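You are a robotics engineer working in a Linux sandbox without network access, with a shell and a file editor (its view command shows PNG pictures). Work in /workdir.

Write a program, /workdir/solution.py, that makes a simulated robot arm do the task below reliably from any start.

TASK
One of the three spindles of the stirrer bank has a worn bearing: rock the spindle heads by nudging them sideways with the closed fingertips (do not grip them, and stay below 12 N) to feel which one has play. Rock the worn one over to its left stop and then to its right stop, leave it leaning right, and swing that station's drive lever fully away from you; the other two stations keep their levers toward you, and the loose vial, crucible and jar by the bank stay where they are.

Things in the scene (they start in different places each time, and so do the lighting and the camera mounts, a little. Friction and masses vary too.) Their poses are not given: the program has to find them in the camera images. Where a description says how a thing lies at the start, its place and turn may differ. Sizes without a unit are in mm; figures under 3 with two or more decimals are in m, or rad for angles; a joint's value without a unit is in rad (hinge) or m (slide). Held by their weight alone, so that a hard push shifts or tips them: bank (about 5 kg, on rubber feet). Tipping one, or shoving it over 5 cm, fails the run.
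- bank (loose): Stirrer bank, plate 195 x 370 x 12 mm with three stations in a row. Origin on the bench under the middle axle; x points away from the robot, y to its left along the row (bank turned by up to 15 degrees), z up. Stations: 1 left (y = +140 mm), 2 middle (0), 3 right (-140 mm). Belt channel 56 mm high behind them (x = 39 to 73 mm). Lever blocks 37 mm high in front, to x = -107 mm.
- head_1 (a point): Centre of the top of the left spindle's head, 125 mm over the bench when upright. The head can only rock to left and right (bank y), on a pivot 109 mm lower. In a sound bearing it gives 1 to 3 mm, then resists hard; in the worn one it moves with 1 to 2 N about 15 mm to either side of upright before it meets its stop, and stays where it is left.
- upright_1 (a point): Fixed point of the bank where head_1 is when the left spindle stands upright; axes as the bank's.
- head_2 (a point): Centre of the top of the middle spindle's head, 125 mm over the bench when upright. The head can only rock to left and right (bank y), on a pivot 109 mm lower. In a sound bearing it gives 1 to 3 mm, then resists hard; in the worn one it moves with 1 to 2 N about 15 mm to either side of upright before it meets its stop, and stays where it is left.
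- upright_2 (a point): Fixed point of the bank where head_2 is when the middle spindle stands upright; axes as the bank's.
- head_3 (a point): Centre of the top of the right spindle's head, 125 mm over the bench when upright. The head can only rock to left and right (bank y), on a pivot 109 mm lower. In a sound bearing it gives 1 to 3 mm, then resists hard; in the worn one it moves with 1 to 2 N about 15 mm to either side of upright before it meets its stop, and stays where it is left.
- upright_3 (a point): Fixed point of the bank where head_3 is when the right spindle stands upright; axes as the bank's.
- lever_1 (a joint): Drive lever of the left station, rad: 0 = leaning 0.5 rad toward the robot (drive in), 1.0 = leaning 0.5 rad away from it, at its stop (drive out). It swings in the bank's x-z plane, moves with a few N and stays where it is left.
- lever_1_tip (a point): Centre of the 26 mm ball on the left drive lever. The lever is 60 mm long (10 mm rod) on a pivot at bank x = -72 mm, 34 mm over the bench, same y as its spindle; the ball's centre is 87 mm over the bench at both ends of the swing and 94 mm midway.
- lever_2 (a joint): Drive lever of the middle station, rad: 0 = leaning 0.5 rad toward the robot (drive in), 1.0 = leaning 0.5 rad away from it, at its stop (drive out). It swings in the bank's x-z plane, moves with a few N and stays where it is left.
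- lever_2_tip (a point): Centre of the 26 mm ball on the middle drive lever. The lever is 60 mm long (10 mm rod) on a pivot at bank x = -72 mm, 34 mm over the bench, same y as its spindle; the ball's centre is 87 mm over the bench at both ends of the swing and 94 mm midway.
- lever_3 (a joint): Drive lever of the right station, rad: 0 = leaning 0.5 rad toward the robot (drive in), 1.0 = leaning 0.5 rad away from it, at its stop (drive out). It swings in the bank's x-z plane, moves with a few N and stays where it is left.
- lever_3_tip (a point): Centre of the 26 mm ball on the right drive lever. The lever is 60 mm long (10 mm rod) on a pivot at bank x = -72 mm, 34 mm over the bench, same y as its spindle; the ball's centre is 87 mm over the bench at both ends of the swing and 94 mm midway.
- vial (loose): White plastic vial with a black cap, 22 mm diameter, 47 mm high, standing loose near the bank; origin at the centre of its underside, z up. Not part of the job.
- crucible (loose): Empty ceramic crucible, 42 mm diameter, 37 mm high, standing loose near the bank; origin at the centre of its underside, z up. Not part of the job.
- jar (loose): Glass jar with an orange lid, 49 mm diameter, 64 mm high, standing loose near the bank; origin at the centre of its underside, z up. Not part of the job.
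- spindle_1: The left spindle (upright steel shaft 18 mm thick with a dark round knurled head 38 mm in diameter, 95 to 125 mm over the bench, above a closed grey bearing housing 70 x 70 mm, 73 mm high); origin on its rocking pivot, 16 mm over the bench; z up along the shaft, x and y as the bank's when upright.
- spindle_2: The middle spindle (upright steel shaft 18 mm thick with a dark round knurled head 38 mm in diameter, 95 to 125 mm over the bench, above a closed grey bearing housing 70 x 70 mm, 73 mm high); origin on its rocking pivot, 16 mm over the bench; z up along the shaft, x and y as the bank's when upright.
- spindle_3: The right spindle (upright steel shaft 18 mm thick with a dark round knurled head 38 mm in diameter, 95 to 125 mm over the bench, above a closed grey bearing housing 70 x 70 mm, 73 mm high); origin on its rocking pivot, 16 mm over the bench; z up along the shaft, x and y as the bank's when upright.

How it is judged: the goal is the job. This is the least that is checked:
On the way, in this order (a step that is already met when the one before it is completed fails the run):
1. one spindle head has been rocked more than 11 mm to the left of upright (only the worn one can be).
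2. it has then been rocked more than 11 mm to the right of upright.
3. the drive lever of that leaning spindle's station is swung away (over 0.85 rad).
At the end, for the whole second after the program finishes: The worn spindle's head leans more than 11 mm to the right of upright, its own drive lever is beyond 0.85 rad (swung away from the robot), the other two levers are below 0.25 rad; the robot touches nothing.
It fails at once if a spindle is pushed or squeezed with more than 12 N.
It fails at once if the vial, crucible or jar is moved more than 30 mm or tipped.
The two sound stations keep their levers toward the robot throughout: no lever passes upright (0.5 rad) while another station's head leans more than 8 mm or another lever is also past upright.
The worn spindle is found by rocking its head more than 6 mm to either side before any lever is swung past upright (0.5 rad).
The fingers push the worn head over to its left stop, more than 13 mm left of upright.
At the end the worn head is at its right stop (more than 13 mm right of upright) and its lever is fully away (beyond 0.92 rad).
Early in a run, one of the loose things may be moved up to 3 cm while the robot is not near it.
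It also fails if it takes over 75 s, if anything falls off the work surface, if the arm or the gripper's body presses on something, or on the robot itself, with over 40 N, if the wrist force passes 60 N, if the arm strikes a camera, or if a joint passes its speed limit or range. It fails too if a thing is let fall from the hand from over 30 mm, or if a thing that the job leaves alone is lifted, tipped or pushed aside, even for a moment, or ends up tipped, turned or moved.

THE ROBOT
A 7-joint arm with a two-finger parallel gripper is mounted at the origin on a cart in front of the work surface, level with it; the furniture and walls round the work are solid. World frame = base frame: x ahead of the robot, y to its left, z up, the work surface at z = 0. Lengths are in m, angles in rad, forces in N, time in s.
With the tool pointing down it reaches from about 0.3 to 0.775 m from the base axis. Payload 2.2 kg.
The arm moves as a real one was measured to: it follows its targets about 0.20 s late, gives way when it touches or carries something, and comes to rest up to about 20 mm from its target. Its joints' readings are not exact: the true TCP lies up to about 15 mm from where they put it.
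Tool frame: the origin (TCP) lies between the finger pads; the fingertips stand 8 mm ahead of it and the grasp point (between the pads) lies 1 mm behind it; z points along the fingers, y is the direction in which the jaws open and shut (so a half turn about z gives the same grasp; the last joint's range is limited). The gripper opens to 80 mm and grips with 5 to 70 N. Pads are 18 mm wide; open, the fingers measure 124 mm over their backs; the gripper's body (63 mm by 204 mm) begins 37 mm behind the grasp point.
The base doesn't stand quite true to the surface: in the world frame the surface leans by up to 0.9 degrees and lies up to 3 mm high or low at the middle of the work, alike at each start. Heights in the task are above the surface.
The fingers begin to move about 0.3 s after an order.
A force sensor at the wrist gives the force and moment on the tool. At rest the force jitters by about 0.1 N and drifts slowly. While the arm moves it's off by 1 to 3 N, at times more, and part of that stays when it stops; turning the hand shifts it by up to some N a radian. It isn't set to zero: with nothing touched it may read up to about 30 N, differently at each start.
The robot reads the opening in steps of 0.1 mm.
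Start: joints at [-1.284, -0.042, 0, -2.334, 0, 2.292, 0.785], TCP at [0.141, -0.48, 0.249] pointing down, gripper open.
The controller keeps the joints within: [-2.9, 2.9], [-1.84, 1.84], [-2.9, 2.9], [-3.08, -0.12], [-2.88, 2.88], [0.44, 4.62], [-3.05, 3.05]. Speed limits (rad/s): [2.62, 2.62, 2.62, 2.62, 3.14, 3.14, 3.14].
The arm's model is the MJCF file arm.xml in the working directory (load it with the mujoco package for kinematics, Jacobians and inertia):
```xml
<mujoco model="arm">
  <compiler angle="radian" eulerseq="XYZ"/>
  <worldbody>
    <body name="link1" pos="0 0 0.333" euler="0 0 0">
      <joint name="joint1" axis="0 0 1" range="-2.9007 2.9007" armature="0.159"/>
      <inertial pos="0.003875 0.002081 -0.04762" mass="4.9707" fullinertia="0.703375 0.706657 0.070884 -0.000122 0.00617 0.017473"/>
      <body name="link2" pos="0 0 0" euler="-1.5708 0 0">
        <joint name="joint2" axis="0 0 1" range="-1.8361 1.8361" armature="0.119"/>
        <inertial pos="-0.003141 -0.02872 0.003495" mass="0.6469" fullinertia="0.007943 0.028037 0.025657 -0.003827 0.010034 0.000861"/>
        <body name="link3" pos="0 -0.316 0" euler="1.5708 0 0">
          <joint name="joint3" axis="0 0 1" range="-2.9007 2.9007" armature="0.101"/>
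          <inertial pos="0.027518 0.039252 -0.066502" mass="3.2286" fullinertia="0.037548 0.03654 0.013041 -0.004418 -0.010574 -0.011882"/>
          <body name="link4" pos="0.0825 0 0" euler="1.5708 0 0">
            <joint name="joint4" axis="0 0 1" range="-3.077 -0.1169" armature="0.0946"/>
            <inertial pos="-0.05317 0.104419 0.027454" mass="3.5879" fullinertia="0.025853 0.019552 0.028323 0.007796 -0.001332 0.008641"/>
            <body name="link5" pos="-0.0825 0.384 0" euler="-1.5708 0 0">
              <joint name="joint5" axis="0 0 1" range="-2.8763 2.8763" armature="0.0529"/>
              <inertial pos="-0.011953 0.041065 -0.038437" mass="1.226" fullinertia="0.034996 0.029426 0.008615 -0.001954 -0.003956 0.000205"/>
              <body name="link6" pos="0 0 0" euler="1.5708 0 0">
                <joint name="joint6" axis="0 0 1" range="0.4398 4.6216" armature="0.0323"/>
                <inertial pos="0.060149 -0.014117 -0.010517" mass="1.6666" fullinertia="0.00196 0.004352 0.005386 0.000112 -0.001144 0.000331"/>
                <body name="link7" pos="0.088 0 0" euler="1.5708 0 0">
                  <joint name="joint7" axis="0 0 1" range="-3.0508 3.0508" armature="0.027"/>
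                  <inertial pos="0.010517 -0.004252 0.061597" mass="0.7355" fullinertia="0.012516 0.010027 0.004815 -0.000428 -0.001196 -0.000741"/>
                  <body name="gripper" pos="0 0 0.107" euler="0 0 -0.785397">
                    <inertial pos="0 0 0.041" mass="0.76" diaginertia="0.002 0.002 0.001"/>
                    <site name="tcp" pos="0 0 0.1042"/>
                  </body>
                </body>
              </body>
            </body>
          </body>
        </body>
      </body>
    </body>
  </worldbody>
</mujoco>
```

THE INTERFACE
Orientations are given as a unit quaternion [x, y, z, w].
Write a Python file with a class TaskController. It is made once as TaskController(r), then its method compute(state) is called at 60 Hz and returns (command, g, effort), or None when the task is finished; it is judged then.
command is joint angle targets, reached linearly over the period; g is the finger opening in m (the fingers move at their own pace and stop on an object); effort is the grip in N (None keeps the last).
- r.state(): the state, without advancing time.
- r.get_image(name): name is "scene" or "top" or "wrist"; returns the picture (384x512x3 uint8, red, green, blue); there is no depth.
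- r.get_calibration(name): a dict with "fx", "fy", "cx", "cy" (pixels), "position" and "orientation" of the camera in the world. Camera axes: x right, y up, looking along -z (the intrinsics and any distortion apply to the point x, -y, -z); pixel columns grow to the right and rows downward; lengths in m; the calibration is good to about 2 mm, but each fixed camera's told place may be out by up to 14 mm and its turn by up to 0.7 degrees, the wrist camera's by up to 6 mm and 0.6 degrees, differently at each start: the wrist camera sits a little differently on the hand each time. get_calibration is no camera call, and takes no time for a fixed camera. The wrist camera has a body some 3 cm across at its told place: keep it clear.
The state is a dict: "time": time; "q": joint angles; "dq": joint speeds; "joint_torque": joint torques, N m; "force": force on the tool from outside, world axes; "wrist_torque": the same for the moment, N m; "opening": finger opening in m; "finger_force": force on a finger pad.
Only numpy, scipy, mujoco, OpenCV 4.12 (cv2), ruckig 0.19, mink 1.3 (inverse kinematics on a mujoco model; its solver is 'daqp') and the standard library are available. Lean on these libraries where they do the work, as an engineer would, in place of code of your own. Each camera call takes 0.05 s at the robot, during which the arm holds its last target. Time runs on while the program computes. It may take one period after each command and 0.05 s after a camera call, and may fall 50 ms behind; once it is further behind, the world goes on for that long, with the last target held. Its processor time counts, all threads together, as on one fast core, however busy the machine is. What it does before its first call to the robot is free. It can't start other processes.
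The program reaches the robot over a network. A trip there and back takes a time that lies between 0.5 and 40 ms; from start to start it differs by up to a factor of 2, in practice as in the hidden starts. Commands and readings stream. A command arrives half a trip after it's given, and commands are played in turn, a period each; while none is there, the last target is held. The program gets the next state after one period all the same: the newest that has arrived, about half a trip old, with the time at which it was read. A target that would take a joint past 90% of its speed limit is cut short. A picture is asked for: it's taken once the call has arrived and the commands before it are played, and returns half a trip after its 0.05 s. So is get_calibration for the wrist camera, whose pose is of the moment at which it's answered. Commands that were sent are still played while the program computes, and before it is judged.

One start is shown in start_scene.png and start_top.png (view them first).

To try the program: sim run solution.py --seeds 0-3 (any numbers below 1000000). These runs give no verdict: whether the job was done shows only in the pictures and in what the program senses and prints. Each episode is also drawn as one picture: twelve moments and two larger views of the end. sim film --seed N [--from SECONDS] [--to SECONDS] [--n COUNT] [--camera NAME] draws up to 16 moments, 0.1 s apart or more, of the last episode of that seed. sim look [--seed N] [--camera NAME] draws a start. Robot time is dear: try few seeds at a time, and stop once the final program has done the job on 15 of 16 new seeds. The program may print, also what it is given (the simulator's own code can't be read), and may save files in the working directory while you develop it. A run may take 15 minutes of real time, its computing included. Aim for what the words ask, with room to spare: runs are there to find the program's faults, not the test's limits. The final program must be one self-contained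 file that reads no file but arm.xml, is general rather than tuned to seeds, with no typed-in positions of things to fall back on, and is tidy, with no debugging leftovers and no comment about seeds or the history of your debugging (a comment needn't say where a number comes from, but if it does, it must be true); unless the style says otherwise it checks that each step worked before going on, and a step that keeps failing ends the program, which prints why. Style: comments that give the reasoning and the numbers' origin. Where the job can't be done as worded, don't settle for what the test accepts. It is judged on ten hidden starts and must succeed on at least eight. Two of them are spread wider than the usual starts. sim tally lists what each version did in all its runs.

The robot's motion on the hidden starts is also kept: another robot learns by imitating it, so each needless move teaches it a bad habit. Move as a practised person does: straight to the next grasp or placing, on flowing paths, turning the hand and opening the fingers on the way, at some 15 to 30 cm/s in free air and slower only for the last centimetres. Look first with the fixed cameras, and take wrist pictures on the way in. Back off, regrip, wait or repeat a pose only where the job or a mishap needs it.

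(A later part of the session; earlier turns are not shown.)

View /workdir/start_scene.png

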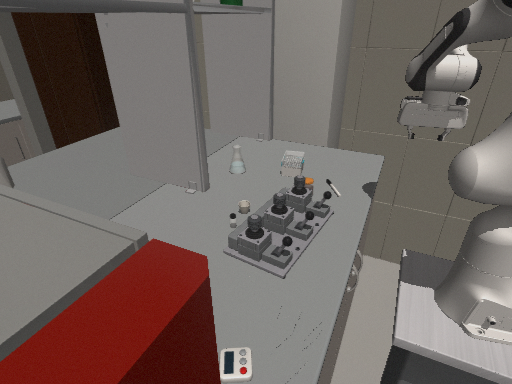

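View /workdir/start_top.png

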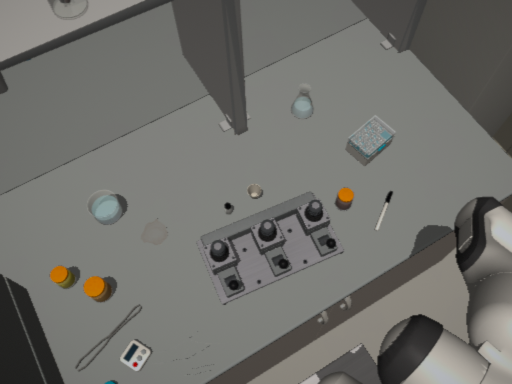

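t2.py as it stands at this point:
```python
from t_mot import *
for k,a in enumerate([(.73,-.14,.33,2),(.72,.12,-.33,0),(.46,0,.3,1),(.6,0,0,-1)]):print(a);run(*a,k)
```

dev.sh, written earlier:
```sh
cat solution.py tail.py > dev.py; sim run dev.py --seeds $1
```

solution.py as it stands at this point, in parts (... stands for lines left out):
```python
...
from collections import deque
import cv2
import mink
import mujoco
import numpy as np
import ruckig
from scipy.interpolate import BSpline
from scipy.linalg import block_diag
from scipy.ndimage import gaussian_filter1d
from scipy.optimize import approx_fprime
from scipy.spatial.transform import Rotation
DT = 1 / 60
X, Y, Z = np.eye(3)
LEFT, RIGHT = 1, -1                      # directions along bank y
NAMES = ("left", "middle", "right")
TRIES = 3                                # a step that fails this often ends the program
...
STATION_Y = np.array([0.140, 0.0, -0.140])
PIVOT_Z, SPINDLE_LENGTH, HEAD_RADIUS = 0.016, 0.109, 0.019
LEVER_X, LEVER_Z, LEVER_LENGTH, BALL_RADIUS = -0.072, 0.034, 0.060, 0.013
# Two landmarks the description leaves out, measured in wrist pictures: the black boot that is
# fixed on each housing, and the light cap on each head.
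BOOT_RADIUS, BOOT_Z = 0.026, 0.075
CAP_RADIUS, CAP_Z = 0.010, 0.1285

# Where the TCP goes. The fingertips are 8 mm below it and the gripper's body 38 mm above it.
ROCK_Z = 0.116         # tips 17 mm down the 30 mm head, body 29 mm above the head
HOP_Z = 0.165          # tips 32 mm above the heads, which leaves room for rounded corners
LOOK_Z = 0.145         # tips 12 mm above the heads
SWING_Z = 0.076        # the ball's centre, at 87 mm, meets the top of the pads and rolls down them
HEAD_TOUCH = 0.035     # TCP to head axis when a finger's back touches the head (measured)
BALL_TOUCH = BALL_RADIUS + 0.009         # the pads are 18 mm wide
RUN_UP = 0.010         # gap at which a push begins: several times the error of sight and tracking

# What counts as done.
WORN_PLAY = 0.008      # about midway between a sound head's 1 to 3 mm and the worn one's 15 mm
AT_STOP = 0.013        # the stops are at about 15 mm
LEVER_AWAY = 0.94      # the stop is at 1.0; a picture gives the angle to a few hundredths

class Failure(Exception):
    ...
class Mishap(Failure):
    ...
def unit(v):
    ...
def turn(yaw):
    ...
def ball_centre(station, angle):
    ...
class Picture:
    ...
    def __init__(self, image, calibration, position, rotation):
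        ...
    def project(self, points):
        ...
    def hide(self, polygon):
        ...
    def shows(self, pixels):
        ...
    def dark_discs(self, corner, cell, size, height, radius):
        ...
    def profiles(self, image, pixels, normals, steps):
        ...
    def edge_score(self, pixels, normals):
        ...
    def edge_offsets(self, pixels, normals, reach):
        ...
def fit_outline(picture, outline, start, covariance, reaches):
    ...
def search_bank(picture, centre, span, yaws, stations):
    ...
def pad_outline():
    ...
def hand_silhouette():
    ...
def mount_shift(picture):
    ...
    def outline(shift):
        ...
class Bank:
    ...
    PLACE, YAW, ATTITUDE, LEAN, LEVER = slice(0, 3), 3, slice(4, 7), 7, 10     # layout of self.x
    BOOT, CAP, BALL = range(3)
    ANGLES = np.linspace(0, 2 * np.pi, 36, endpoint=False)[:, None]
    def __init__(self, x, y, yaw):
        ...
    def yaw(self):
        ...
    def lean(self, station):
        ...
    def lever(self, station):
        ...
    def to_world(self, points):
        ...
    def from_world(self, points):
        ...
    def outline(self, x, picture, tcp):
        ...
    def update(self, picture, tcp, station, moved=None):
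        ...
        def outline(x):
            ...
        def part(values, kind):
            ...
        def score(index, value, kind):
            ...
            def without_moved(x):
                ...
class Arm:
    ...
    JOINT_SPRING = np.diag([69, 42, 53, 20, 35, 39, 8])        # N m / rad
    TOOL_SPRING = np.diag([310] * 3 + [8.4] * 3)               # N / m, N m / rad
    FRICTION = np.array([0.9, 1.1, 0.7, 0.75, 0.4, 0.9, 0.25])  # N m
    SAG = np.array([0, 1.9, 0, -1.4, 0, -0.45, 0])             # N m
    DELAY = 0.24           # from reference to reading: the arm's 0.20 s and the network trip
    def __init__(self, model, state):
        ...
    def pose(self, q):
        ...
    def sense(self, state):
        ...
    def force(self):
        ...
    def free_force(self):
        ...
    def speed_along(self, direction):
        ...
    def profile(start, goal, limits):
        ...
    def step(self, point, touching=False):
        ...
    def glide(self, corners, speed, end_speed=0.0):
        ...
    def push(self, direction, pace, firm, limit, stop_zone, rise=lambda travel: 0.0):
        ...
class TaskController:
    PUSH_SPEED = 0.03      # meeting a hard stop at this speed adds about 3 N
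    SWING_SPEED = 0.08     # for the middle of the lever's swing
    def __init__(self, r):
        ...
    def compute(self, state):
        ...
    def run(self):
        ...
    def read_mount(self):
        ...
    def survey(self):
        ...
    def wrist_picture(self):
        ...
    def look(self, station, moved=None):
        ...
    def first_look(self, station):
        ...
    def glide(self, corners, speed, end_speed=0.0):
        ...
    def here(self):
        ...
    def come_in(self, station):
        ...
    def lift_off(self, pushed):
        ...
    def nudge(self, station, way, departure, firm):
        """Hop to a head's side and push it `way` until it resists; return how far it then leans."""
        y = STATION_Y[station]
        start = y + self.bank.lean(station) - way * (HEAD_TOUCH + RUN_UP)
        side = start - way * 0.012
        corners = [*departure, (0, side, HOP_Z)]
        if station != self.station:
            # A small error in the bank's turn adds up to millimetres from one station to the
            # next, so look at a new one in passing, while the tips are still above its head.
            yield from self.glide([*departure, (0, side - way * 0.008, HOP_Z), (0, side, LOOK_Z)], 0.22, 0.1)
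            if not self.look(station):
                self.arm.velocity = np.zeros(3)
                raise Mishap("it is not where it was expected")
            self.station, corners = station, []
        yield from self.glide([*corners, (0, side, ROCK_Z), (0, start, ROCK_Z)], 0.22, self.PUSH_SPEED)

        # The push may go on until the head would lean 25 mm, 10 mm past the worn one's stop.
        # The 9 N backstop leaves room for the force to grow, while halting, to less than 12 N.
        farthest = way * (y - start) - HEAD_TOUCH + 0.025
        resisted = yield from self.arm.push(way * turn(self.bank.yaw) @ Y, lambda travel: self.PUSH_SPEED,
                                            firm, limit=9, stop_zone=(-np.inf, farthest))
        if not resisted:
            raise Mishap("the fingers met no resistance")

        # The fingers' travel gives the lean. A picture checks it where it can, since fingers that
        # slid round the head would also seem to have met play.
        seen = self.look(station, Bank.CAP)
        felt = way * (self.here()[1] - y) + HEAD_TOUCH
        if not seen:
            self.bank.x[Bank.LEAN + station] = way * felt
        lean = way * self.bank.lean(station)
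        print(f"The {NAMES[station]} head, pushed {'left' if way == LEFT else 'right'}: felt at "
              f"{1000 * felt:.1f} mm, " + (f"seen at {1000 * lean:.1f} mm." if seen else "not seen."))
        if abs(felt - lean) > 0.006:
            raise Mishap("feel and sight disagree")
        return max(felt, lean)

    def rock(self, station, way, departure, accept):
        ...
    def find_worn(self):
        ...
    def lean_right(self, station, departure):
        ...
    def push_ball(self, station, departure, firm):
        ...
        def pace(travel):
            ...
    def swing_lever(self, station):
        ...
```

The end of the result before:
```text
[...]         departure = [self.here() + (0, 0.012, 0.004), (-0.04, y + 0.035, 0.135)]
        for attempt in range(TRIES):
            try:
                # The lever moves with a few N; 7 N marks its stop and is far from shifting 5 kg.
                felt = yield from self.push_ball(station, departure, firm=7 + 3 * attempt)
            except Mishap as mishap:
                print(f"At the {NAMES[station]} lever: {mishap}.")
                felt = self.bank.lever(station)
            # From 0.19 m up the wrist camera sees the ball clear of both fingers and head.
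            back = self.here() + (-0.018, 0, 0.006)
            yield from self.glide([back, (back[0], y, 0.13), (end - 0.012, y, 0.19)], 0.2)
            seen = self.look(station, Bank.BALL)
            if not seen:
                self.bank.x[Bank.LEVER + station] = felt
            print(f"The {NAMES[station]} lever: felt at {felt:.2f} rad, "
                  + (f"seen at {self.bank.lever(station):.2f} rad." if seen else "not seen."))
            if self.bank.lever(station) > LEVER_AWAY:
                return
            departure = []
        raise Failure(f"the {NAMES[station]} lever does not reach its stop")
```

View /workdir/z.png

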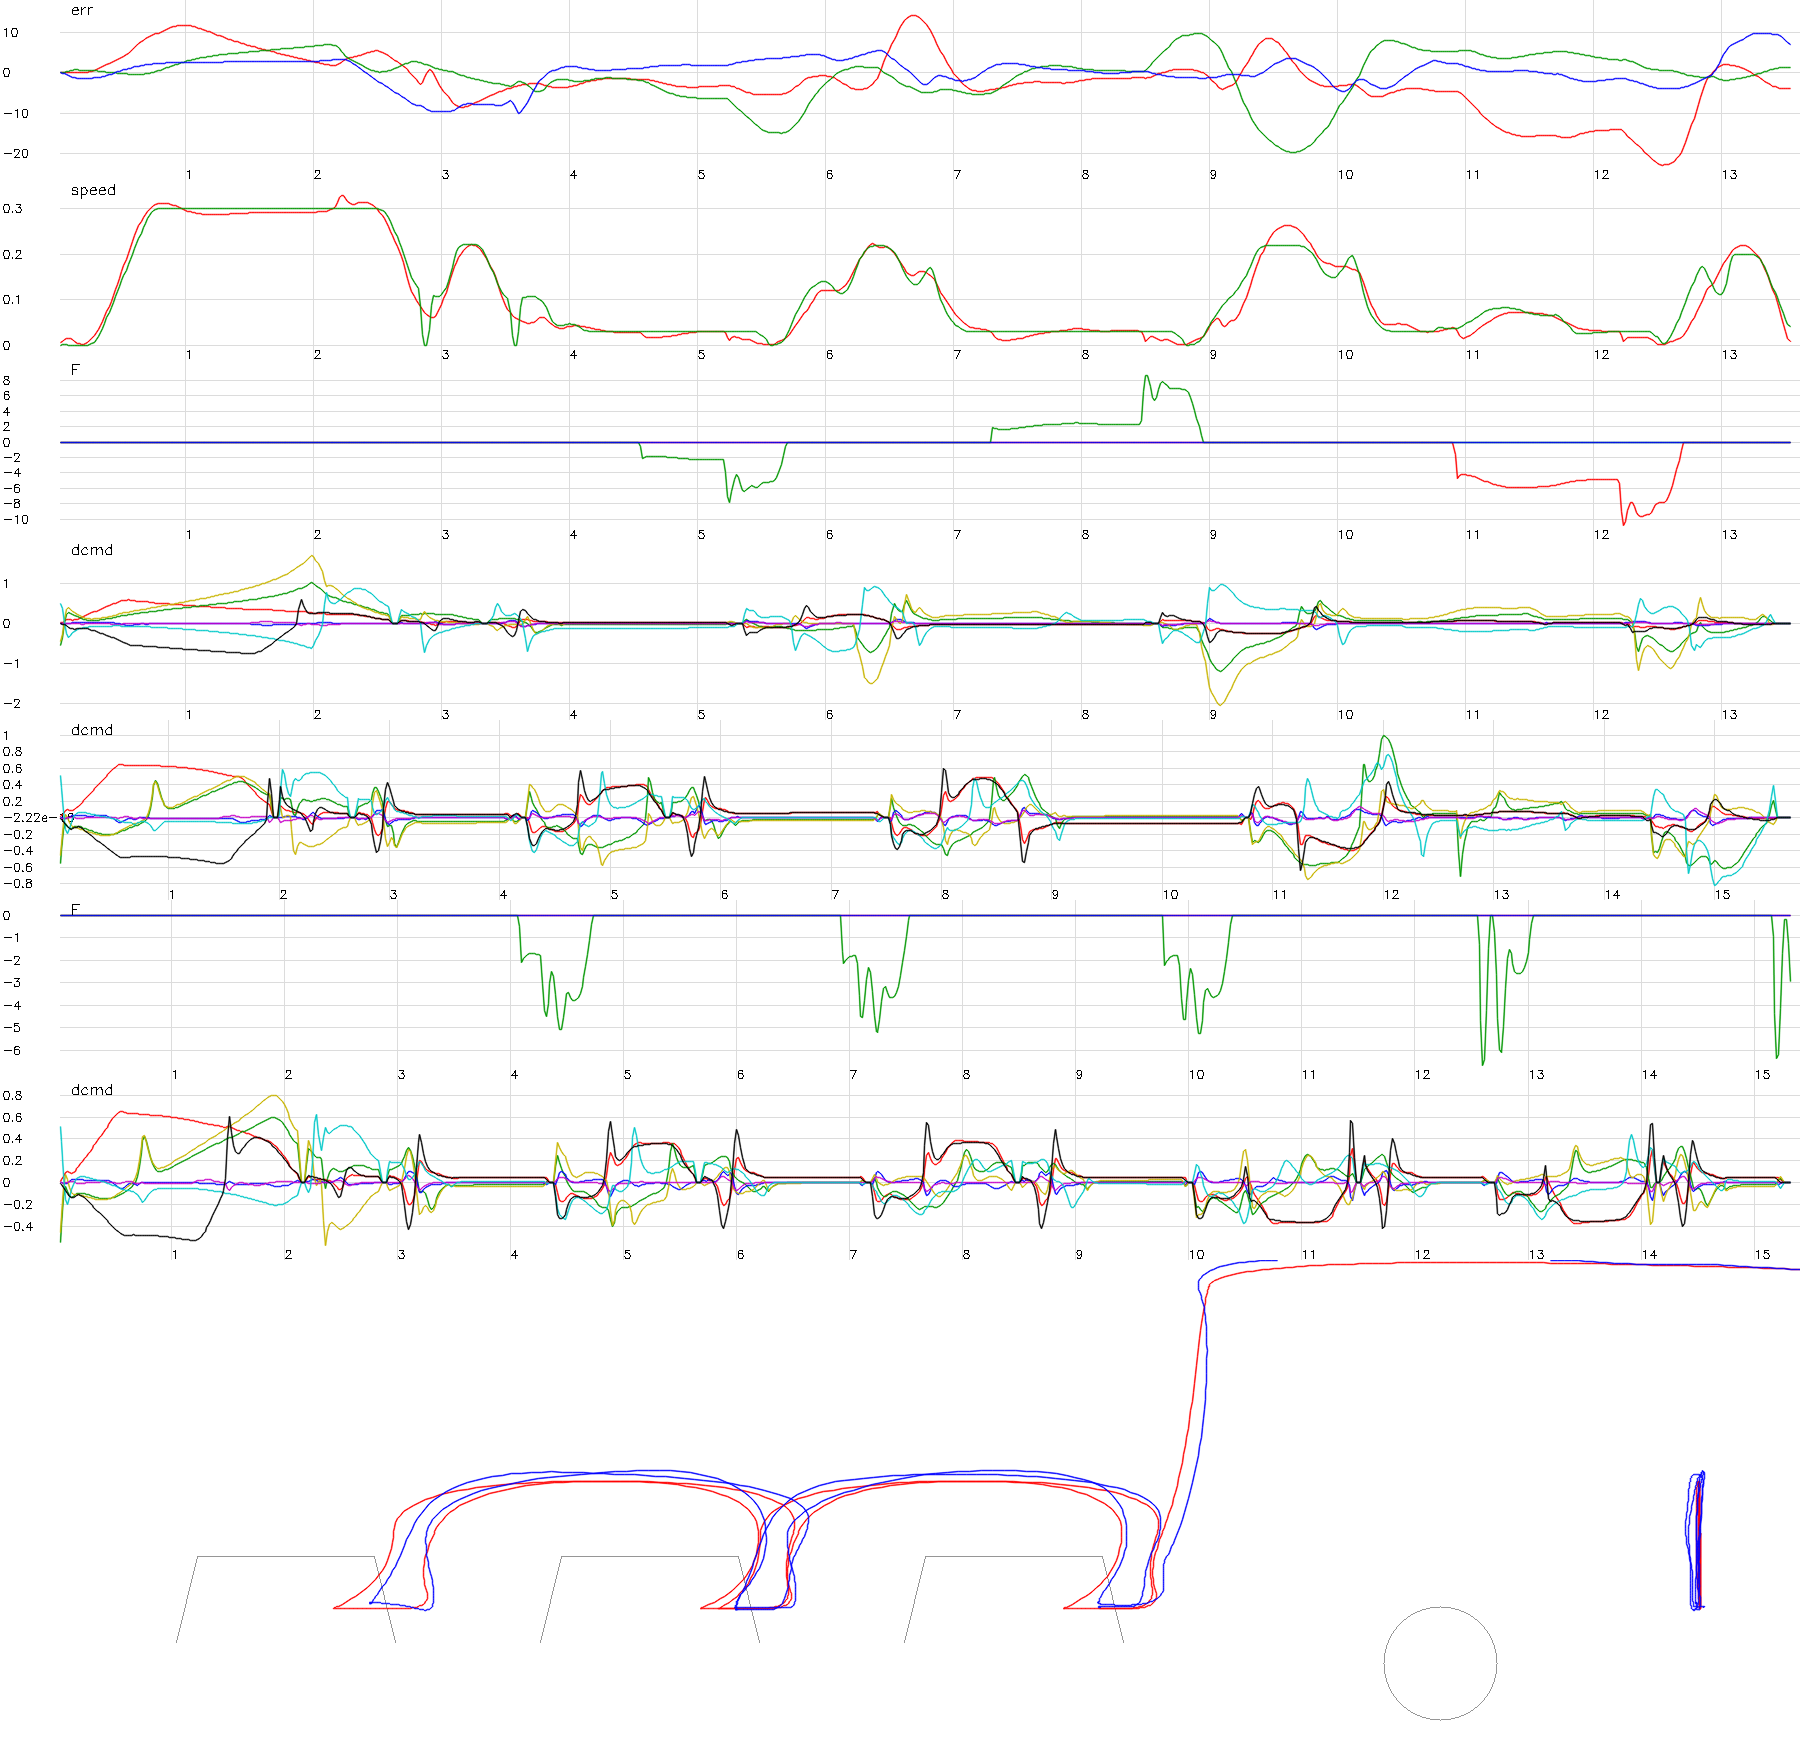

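```bash
cd /workdir; python - <<'E'
from solution import *
r=np.random.default_rng(0);bad=0
for k in range(300):
    m=(r.uniform(-1.4,0),0.,0.);g=r.uniform(-.4,.4)
    for i in range(600):
        if r.random()<.01:g+=r.normal()*10**r.uniform(-6,-1.5)
        try:m=tuple(v[0] for v in Arm.profile(m,(g,0),(1.1,2.5,15)).at_time(DT))
        except Exception as e:bad+=1
print('ruckig errors',bad)
E
cat solution.py tail.py > fault.py; cat >> fault.py <<'E'
_U=TaskController
class TaskController(_U):
    done=False
    def first_look(s,st):
        ok=_U.first_look(s,st)
        if not s.done:s.done=True;s.bank.x[:2]+=[.012,.025]
        return ok
E
sim run fault.py --seeds 8; sh dev.sh 9; python an.py 2
```

View /workdir/pl0.png

View /workdir/pl1.png

```text
ruckig errors 0
seed 8: ran (19.64 s)
  peaks (forces smoothed over 0.04 s; joint_speed as a share of its limit): {'wrist_N': 9.21, 'joint_speed': 0.36}
  printed:
    At the right head: it is not where it was expected.
    The right head, pushed left: felt at 2.1 mm, seen at 1.9 mm.
    The middle head, pushed left: felt at 15.8 mm, seen at 15.8 mm.
    The middle head, pushed right: felt at 16.6 mm, seen at 15.1 mm.
    The middle lever: felt at 1.00 rad, seen at 1.00 rad.
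    Done: the middle spindle is worn. It leans 15.4 mm to the right and its lever is at 1.00 rad.
    data/r1799219938862987990.pkl
seed 8 drawn, picture: /workdir/pics/film_18_8.png
1 run
seed 9: ran (19.9 s)
  peaks (forces smoothed over 0.04 s; joint_speed as a share of its limit): {'wrist_N': 9.29, 'joint_speed': 0.3}
  printed:
    The right head, pushed left: felt at 1.2 mm, seen at 2.1 mm.
    The middle head, pushed left: felt at 2.2 mm, seen at 1.7 mm.
    The left head, pushed left: felt at 15.5 mm, seen at 16.0 mm.
    The left head, pushed right: felt at 15.9 mm, seen at 15.4 mm.
    The left lever: felt at 1.00 rad, seen at 1.00 rad.
    Done: the left spindle is worn. It leans 15.8 mm to the right and its lever is at 1.00 rad.
    data/r1799220024696158302.pkl
seed 9 drawn, picture: /workdir/pics/film_19_9.png
1 run
data/r1799219938862987990.pkl mount [1.3 2.3 0.6] True top [672.  -52.    0.  139.6] maxgap [ 75.   83.4 133.4]
  1 2 None [676.8 -54.2   1.8 123.4 -19.5  -2.3  19.1   0.    0.    0.9  50.   53.4  -7.7] [ -58.7 -194.   243.9] [21 36 36] [21 36 36]
  0 2 None [688.8 -29.2   1.8 123.4 -19.5  -2.3  19.1   0.    0.    0.9  50.   53.4  -7.7] [  -9.7 -205.6  164.5] [1 4 1] [23 36 26]
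  0 2 1 [688.8 -29.2   1.8 123.4 -19.5  -2.3  19.1   0.    0.    0.9  50.   53.4  -7.7] [  -2.9 -214.1  178.3] [1 4 2] [23 36 36]
  1 2 None [673.4 -53.2   4.2 135.6 -25.6  -5.7   5.5   0.    0.7   0.6  50.   61.2  -2.9] [ -15.5 -179.1  245.9] [22 36 30] [22 36 30]
  1 2 1 [673.1 -54.3   3.7 135.1 -22.2  -6.9   5.5   0.    1.    0.9  50.   62.3 -23.6] [ -13.2 -175.7  246.1] [21 36 28] [21 36 28]
  1 2 None [673.6 -52.7   5.1 138.1 -26.6  -5.9   4.    0.    0.9   0.8  50.   65.6 -19.7] [  -3.9 -198.9  169.1] [23 36 20] [23 36 20]
  1 2 1 [675.8 -51.3   7.5 136.4 -29.   -5.3   6.8   0.    0.8   1.9  50.   66.9 -14.8] [  -0.9 -172.9  115.6] [20 21  0] [20 28  0]
  1 1 None [676.  -51.9   6.7 137.  -31.9  -6.1   8.3   0.    0.5   1.8  50.   66.1 -11.5] [  6.8 -75.2 161.7] [23 36 22] [23 36 22]
  1 1 1 [677.1 -50.4   6.5 137.9 -36.4  -5.4  14.8   0.   15.8   1.6  50.   70.4  -4.6] [ -3.3 -19.2 119.3] [20 35  0] [20 36  0]
  1 1 1 [677.6 -50.6   6.7 137.1 -37.6  -4.1  15.2   0.  -15.1   1.6  50.   71.2  -3.2] [ -3.6  18.4 121.6] [20 27  0] [20 28  0]
  1 1 2 [676.4 -50.6   5.8 136.3 -33.7 -11.3  16.3   0.  -15.3   1.6  53.9 999.   18.4] [-78.3  -1.3 189.9] [22 36 36] [22 36 36]
  1 1 1 [676.2 -50.7   5.8 135.8 -33.8 -12.6  16.    0.  -15.4   1.6  52.  999.4  21.6] [-78.5  -1.2 194.6] [22 36 36] [22 36 36]
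data/r1799220024696158302.pkl mount [-0.2 -2.4  1.2] True top [633.  -37.    0.  139.6] maxgap [83.3 83.3 83.3]
  1 2 None [621.1 -50.8   2.1 142.4 -16.8 -12.6   2.8   0.    0.9   0.7  50.   39.3  42.3] [ -43.5 -184.9  243.7] [20 36 36] [20 36 36]
  1 2 None [620.4 -50.5   1.9 143.1 -16.8 -15.3   2.1   0.    0.9   0.8  50.   38.9  38.5] [  -2.4 -203.6  168.1] [23 36 31] [23 36 31]
  1 2 1 [623.  -49.1   5.5 140.2 -18.9 -17.3   5.8   0.    0.8   2.1  50.   39.1  41.6] [  -1.4 -173.8  113.5] [20 22  0] [20 30  0]
  1 1 None [624.1 -49.    5.2 137.2 -22.9 -20.2   9.6   0.    0.5   1.7  50.   39.9  44.4] [  4.7 -77.8 160.4] [23 36 36] [23 36 36]
  1 1 1 [625.6 -47.8   5.1 136.9 -23.8 -20.9  15.    0.    1.7   1.6  50.   42.6  46.2] [ -3.3 -32.8 117.3] [22 28  0] [22 32  0]
  1 0 None [625.8 -47.2   4.6 135.8 -25.3 -23.4  15.9   0.2   1.5   1.6  26.9  42.   46.4] [ -0.9  61.4 160.9] [22 36 36] [22 36 36]
  1 0 1 [626.8 -46.3   4.3 135.1 -24.8 -24.1  19.4  16.    1.5   1.6  28.5  42.1  46.4] [ -3.3 120.5 117.4] [20 31  0] [20 36  0]
  1 0 1 [627.4 -46.3   5.  134.2 -24.6 -24.9  19.8 -15.4   1.5   1.6  27.4  41.8  46.1] [ -1.  159.1 116.1] [19 15  0] [19 21  0]
  1 0 2 [626.  -46.1   3.4 133.6 -26.8 -25.6  21.4 -15.7   1.4   1.6 998.   42.8  47. ] [-76.7 137.5 189.4] [22 36 35] [22 36 36]
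  1 0 1 [626.  -46.    3.7 133.1 -27.5 -26.4  21.1 -15.8   1.4   1.6 996.2  42.2  46.9] [-77.1 137.4 194.5] [22 36 35] [22 36 36]
```

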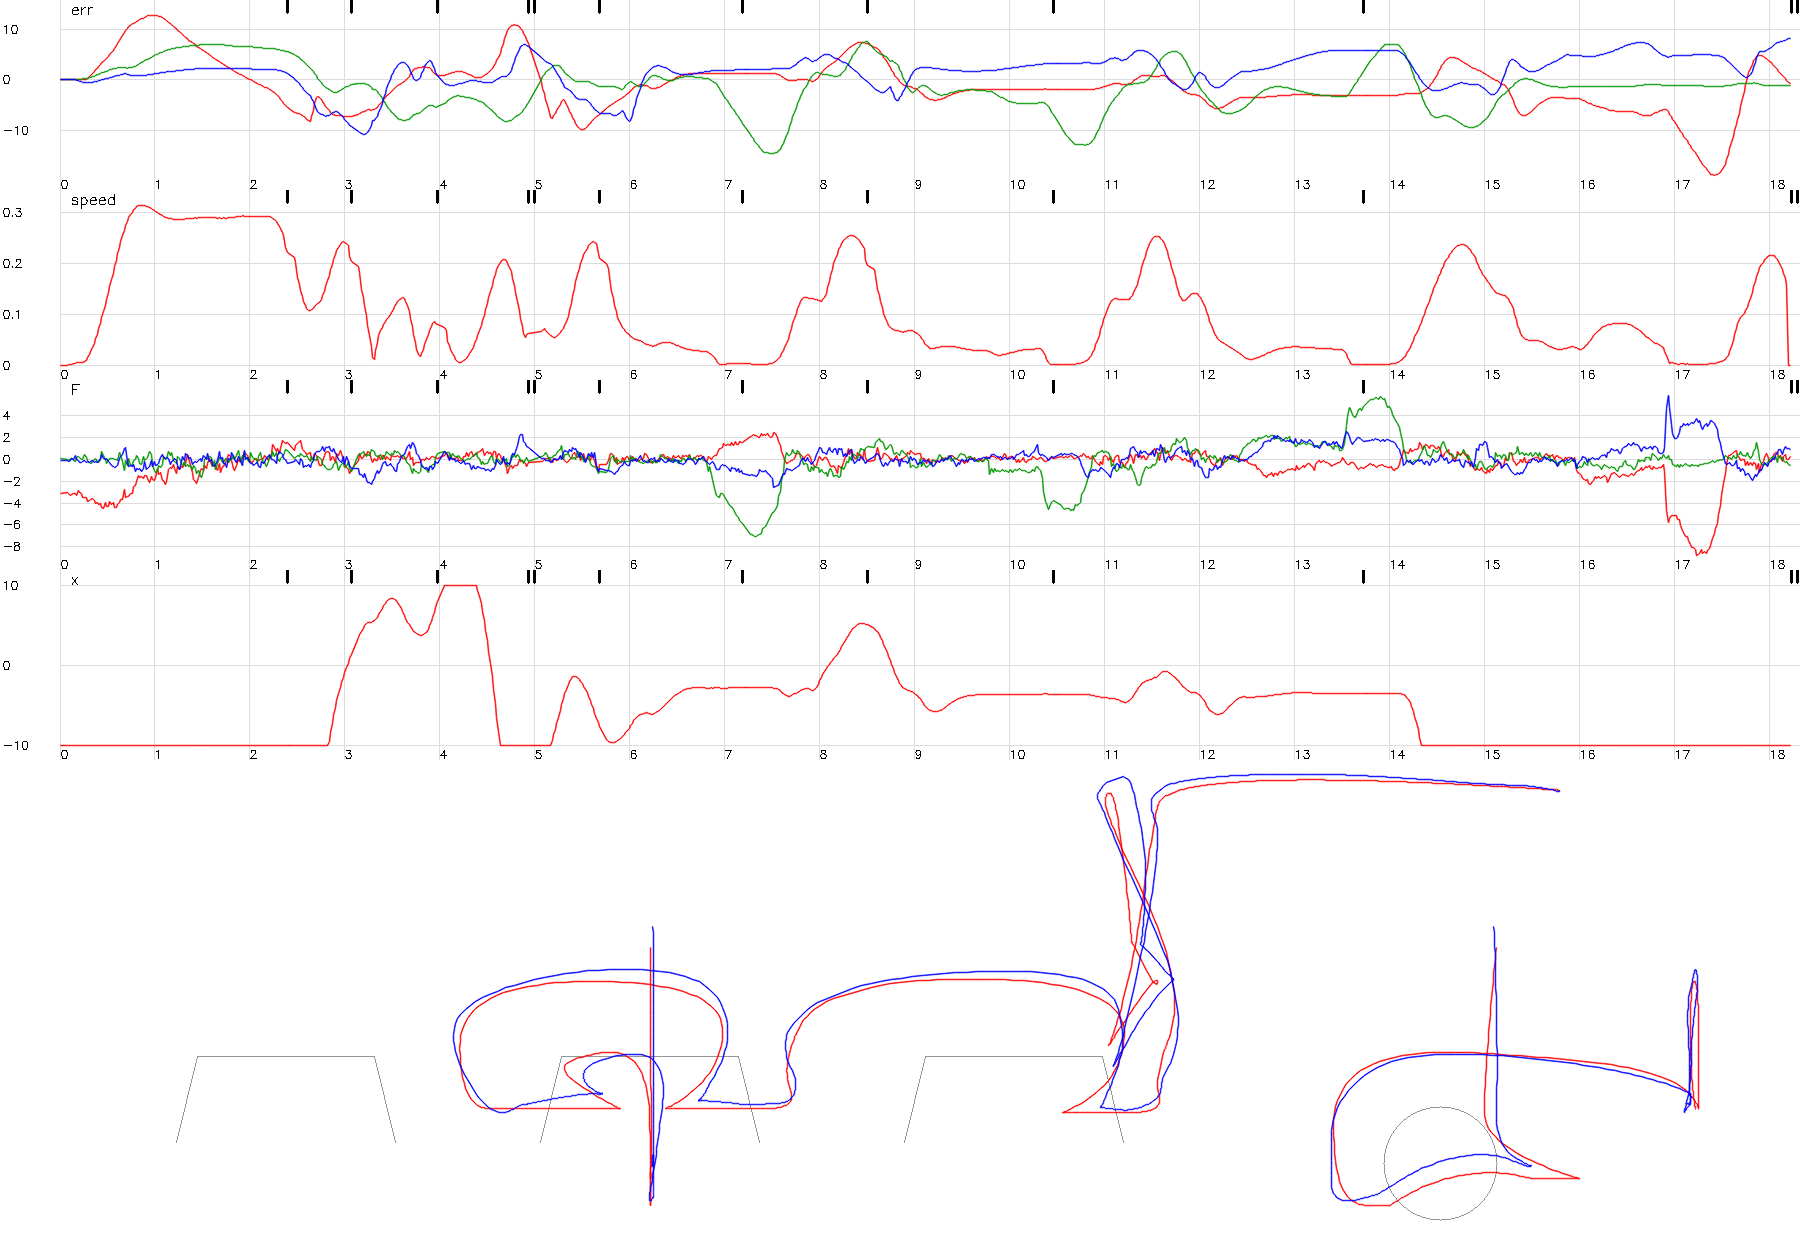

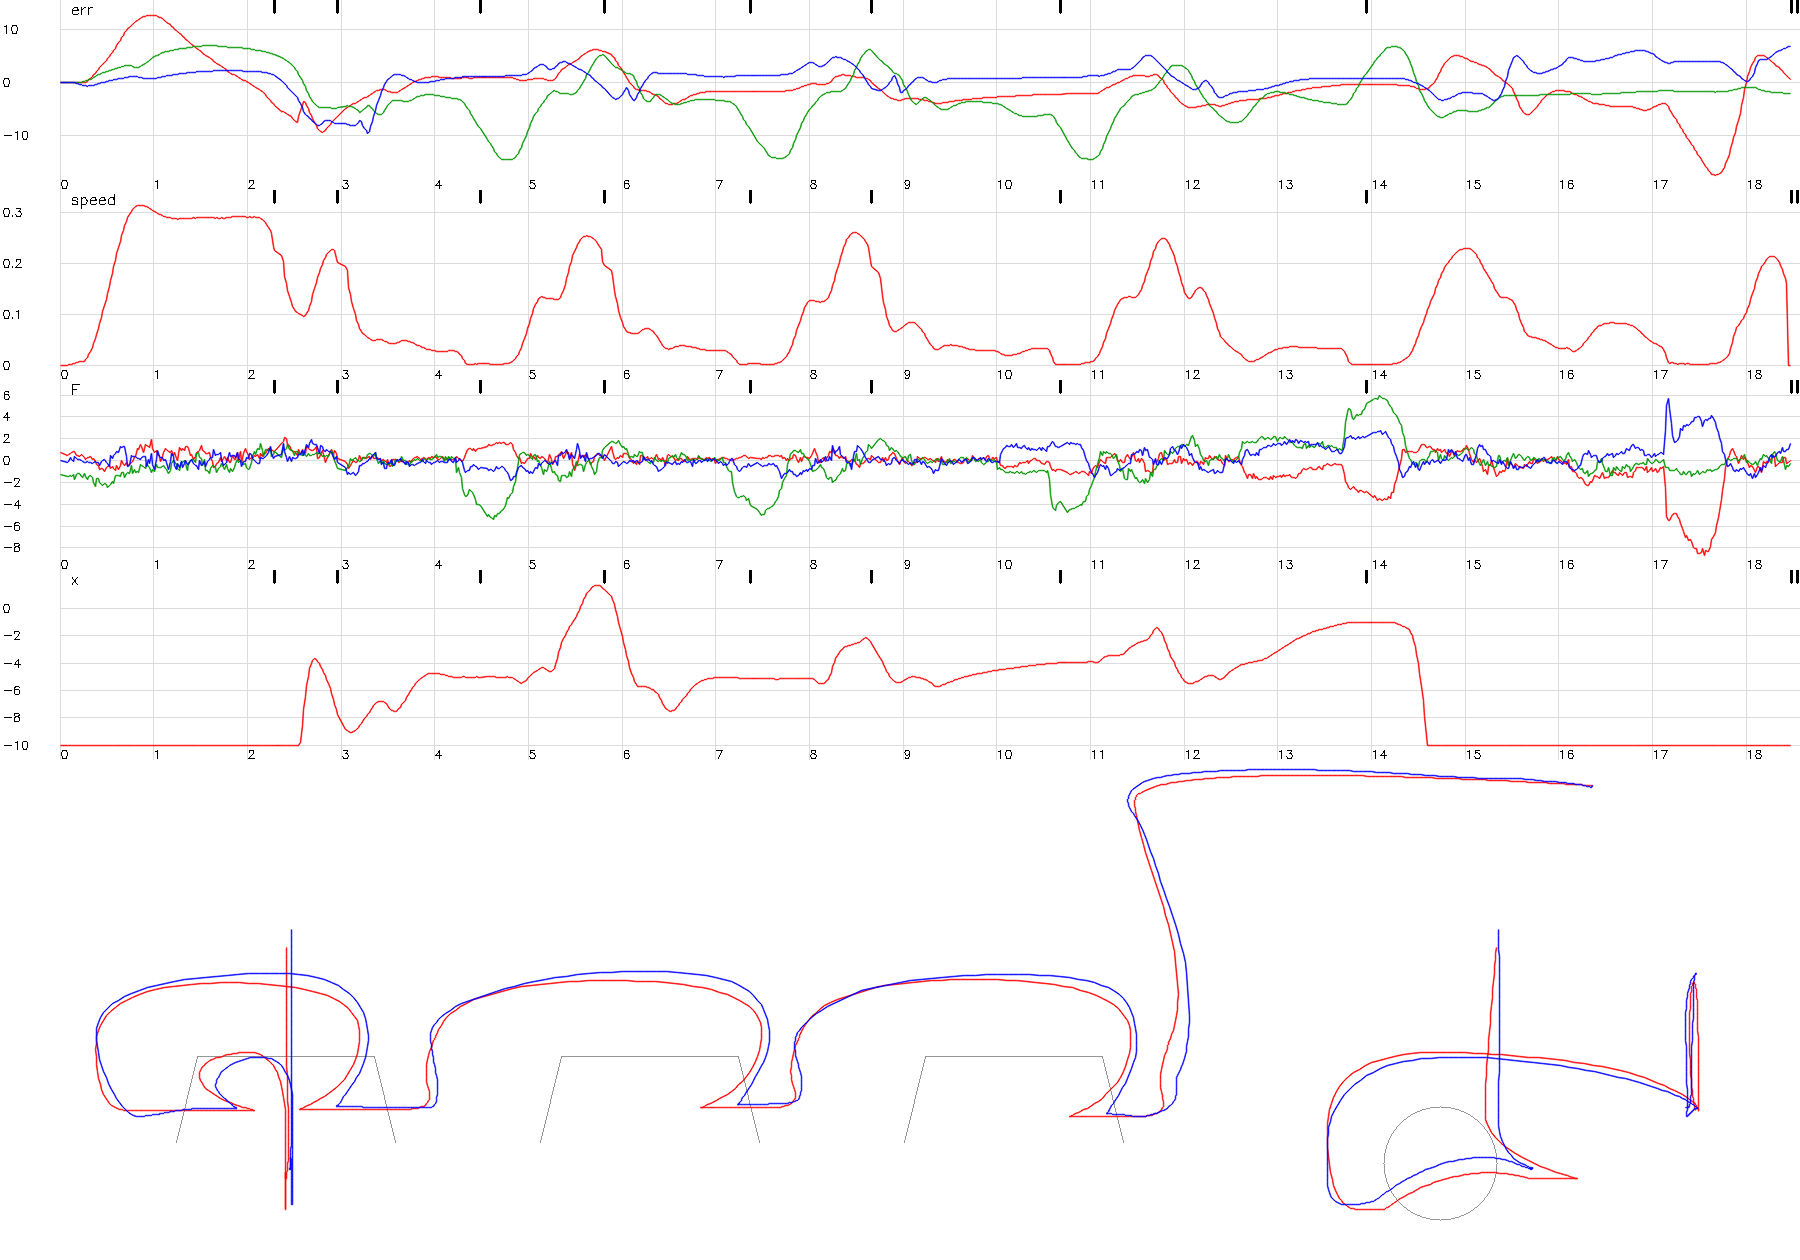

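```bash
cd /workdir; python - <<'E'
s=open('solution.py').read()
def rep(a,b):
    global s
    assert s.count(a)==1,a
    s=s.replace(a,b)
rep("ROCK_Z = 0.116         # tips 17 mm down the 30 mm head, body 29 mm above the head","ROCK_Z = 0.114         # tips 19 mm down the 30 mm head, body 27 mm above the head")
rep("LOOK_Z = 0.145         # tips 12 mm above the heads","LOOK_Z = 0.151         # tips 18 mm above the heads, as a halt here overshoots by about 10 mm")
rep("(0, side - way * 0.008, HOP_Z)","(0, side - way * 0.005, HOP_Z)")
rep("# gap at which a push begins: several times the error of sight and tracking","# gap at which a push begins; sight and tracking err by about 3 mm")
open('solution.py','w').write(s)
E
python t2.py | grep -c Done; sim run solution.py --seeds 100-107 | grep -v drawn
```

```text
3
seed 100: ran (16.25 s)
  peaks (forces smoothed over 0.04 s; joint_speed as a share of its limit): {'wrist_N': 9.39, 'joint_speed': 0.29}
  printed:
    The right head, pushed left: felt at 0.2 mm, seen at 1.9 mm.
    The middle head, pushed left: felt at 15.4 mm, seen at 16.0 mm.
    The middle head, pushed right: felt at 14.8 mm, seen at 15.3 mm.
    The middle lever: felt at 1.00 rad, seen at 1.00 rad.
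    Done: the middle spindle is worn. It leans 15.3 mm to the right and its lever is at 1.00 rad.
seed 101: ran (14.07 s)
  peaks (forces smoothed over 0.04 s; joint_speed as a share of its limit): {'wrist_N': 8.81, 'joint_speed': 0.28}
  printed:
    The right head, pushed left: felt at 15.1 mm, seen at 15.9 mm.
    The right head, pushed right: felt at 15.7 mm, seen at 15.5 mm.
    The right lever: felt at 1.00 rad, seen at 0.99 rad.
    Done: the right spindle is worn. It leans 15.3 mm to the right and its lever is at 0.99 rad.
seed 102: ran (16.47 s)
  peaks (forces smoothed over 0.04 s; joint_speed as a share of its limit): {'wrist_N': 9.45, 'joint_speed': 0.28}
  printed:
    The right head, pushed left: felt at 1.0 mm, seen at 1.9 mm.
    The middle head, pushed left: felt at 15.4 mm, seen at 15.8 mm.
    The middle head, pushed right: felt at 15.0 mm, seen at 15.4 mm.
    The middle lever: felt at 1.00 rad, seen at 0.99 rad.
    Done: the middle spindle is worn. It leans 15.1 mm to the right and its lever is at 0.99 rad.
seed 103: ran (19.53 s)
  peaks (forces smoothed over 0.04 s; joint_speed as a share of its limit): {'wrist_N': 9.25, 'joint_speed': 0.28}
  printed:
    The right head, pushed left: felt at 0.7 mm, seen at 1.5 mm.
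    The middle head, pushed left: felt at 1.7 mm, seen at 1.4 mm.
    The left head, pushed left: felt at 15.2 mm, seen at 15.6 mm.
    The left head, pushed right: felt at 16.2 mm, seen at 15.4 mm.
    The left lever: felt at 1.00 rad, seen at 1.00 rad.
    Done: the left spindle is worn. It leans 15.5 mm to the right and its lever is at 1.00 rad.
seed 104: ran (16.42 s)
  peaks (forces smoothed over 0.04 s; joint_speed as a share of its limit): {'wrist_N': 10.0, 'joint_speed': 0.29}
  printed:
    The right head, pushed left: felt at 0.5 mm, seen at 1.6 mm.
    The middle head, pushed left: felt at 15.4 mm, seen at 15.6 mm.
    The middle head, pushed right: felt at 15.1 mm, seen at 15.6 mm.
    The middle lever: felt at 1.00 rad, seen at 1.00 rad.
    Done: the middle spindle is worn. It leans 15.7 mm to the right and its lever is at 1.00 rad.
seed 105: ran (13.88 s)
  peaks (forces smoothed over 0.04 s; joint_speed as a share of its limit): {'wrist_N': 9.7, 'joint_speed': 0.26}
  printed:
    The right head, pushed left: felt at 14.4 mm, seen at 16.4 mm.
    The right head, pushed right: felt at 15.5 mm, seen at 15.5 mm.
    The right lever: felt at 1.00 rad, seen at 0.99 rad.
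    Done: the right spindle is worn. It leans 15.1 mm to the right and its lever is at 0.99 rad.
seed 106: ran (16.42 s)
  peaks (forces smoothed over 0.04 s; joint_speed as a share of its limit): {'wrist_N': 9.71, 'joint_speed': 0.26}
  printed:
    The right head, pushed left: felt at 0.9 mm, seen at 1.4 mm.
    The middle head, pushed left: felt at 15.3 mm, seen at 15.5 mm.
    The middle head, pushed right: felt at 15.8 mm, seen at 15.6 mm.
    The middle lever: felt at 1.00 rad, seen at 1.00 rad.
    Done: the middle spindle is worn. It leans 15.3 mm to the right and its lever is at 1.00 rad.
seed 107: ran (19.29 s)
  peaks (forces smoothed over 0.04 s; joint_speed as a share of its limit): {'wrist_N': 9.44, 'joint_speed': 0.28}
  printed:
    The right head, pushed left: felt at 0.8 mm, seen at 1.9 mm.
    The middle head, pushed left: felt at 1.6 mm, seen at 1.3 mm.
    The left head, pushed left: felt at 15.2 mm, seen at 16.0 mm.
    The left head, pushed right: felt at 15.2 mm, seen at 15.5 mm.
    The left lever: felt at 1.00 rad, seen at 0.99 rad.
    Done: the left spindle is worn. It leans 15.6 mm to the right and its lever is at 0.99 rad.
8 run
```

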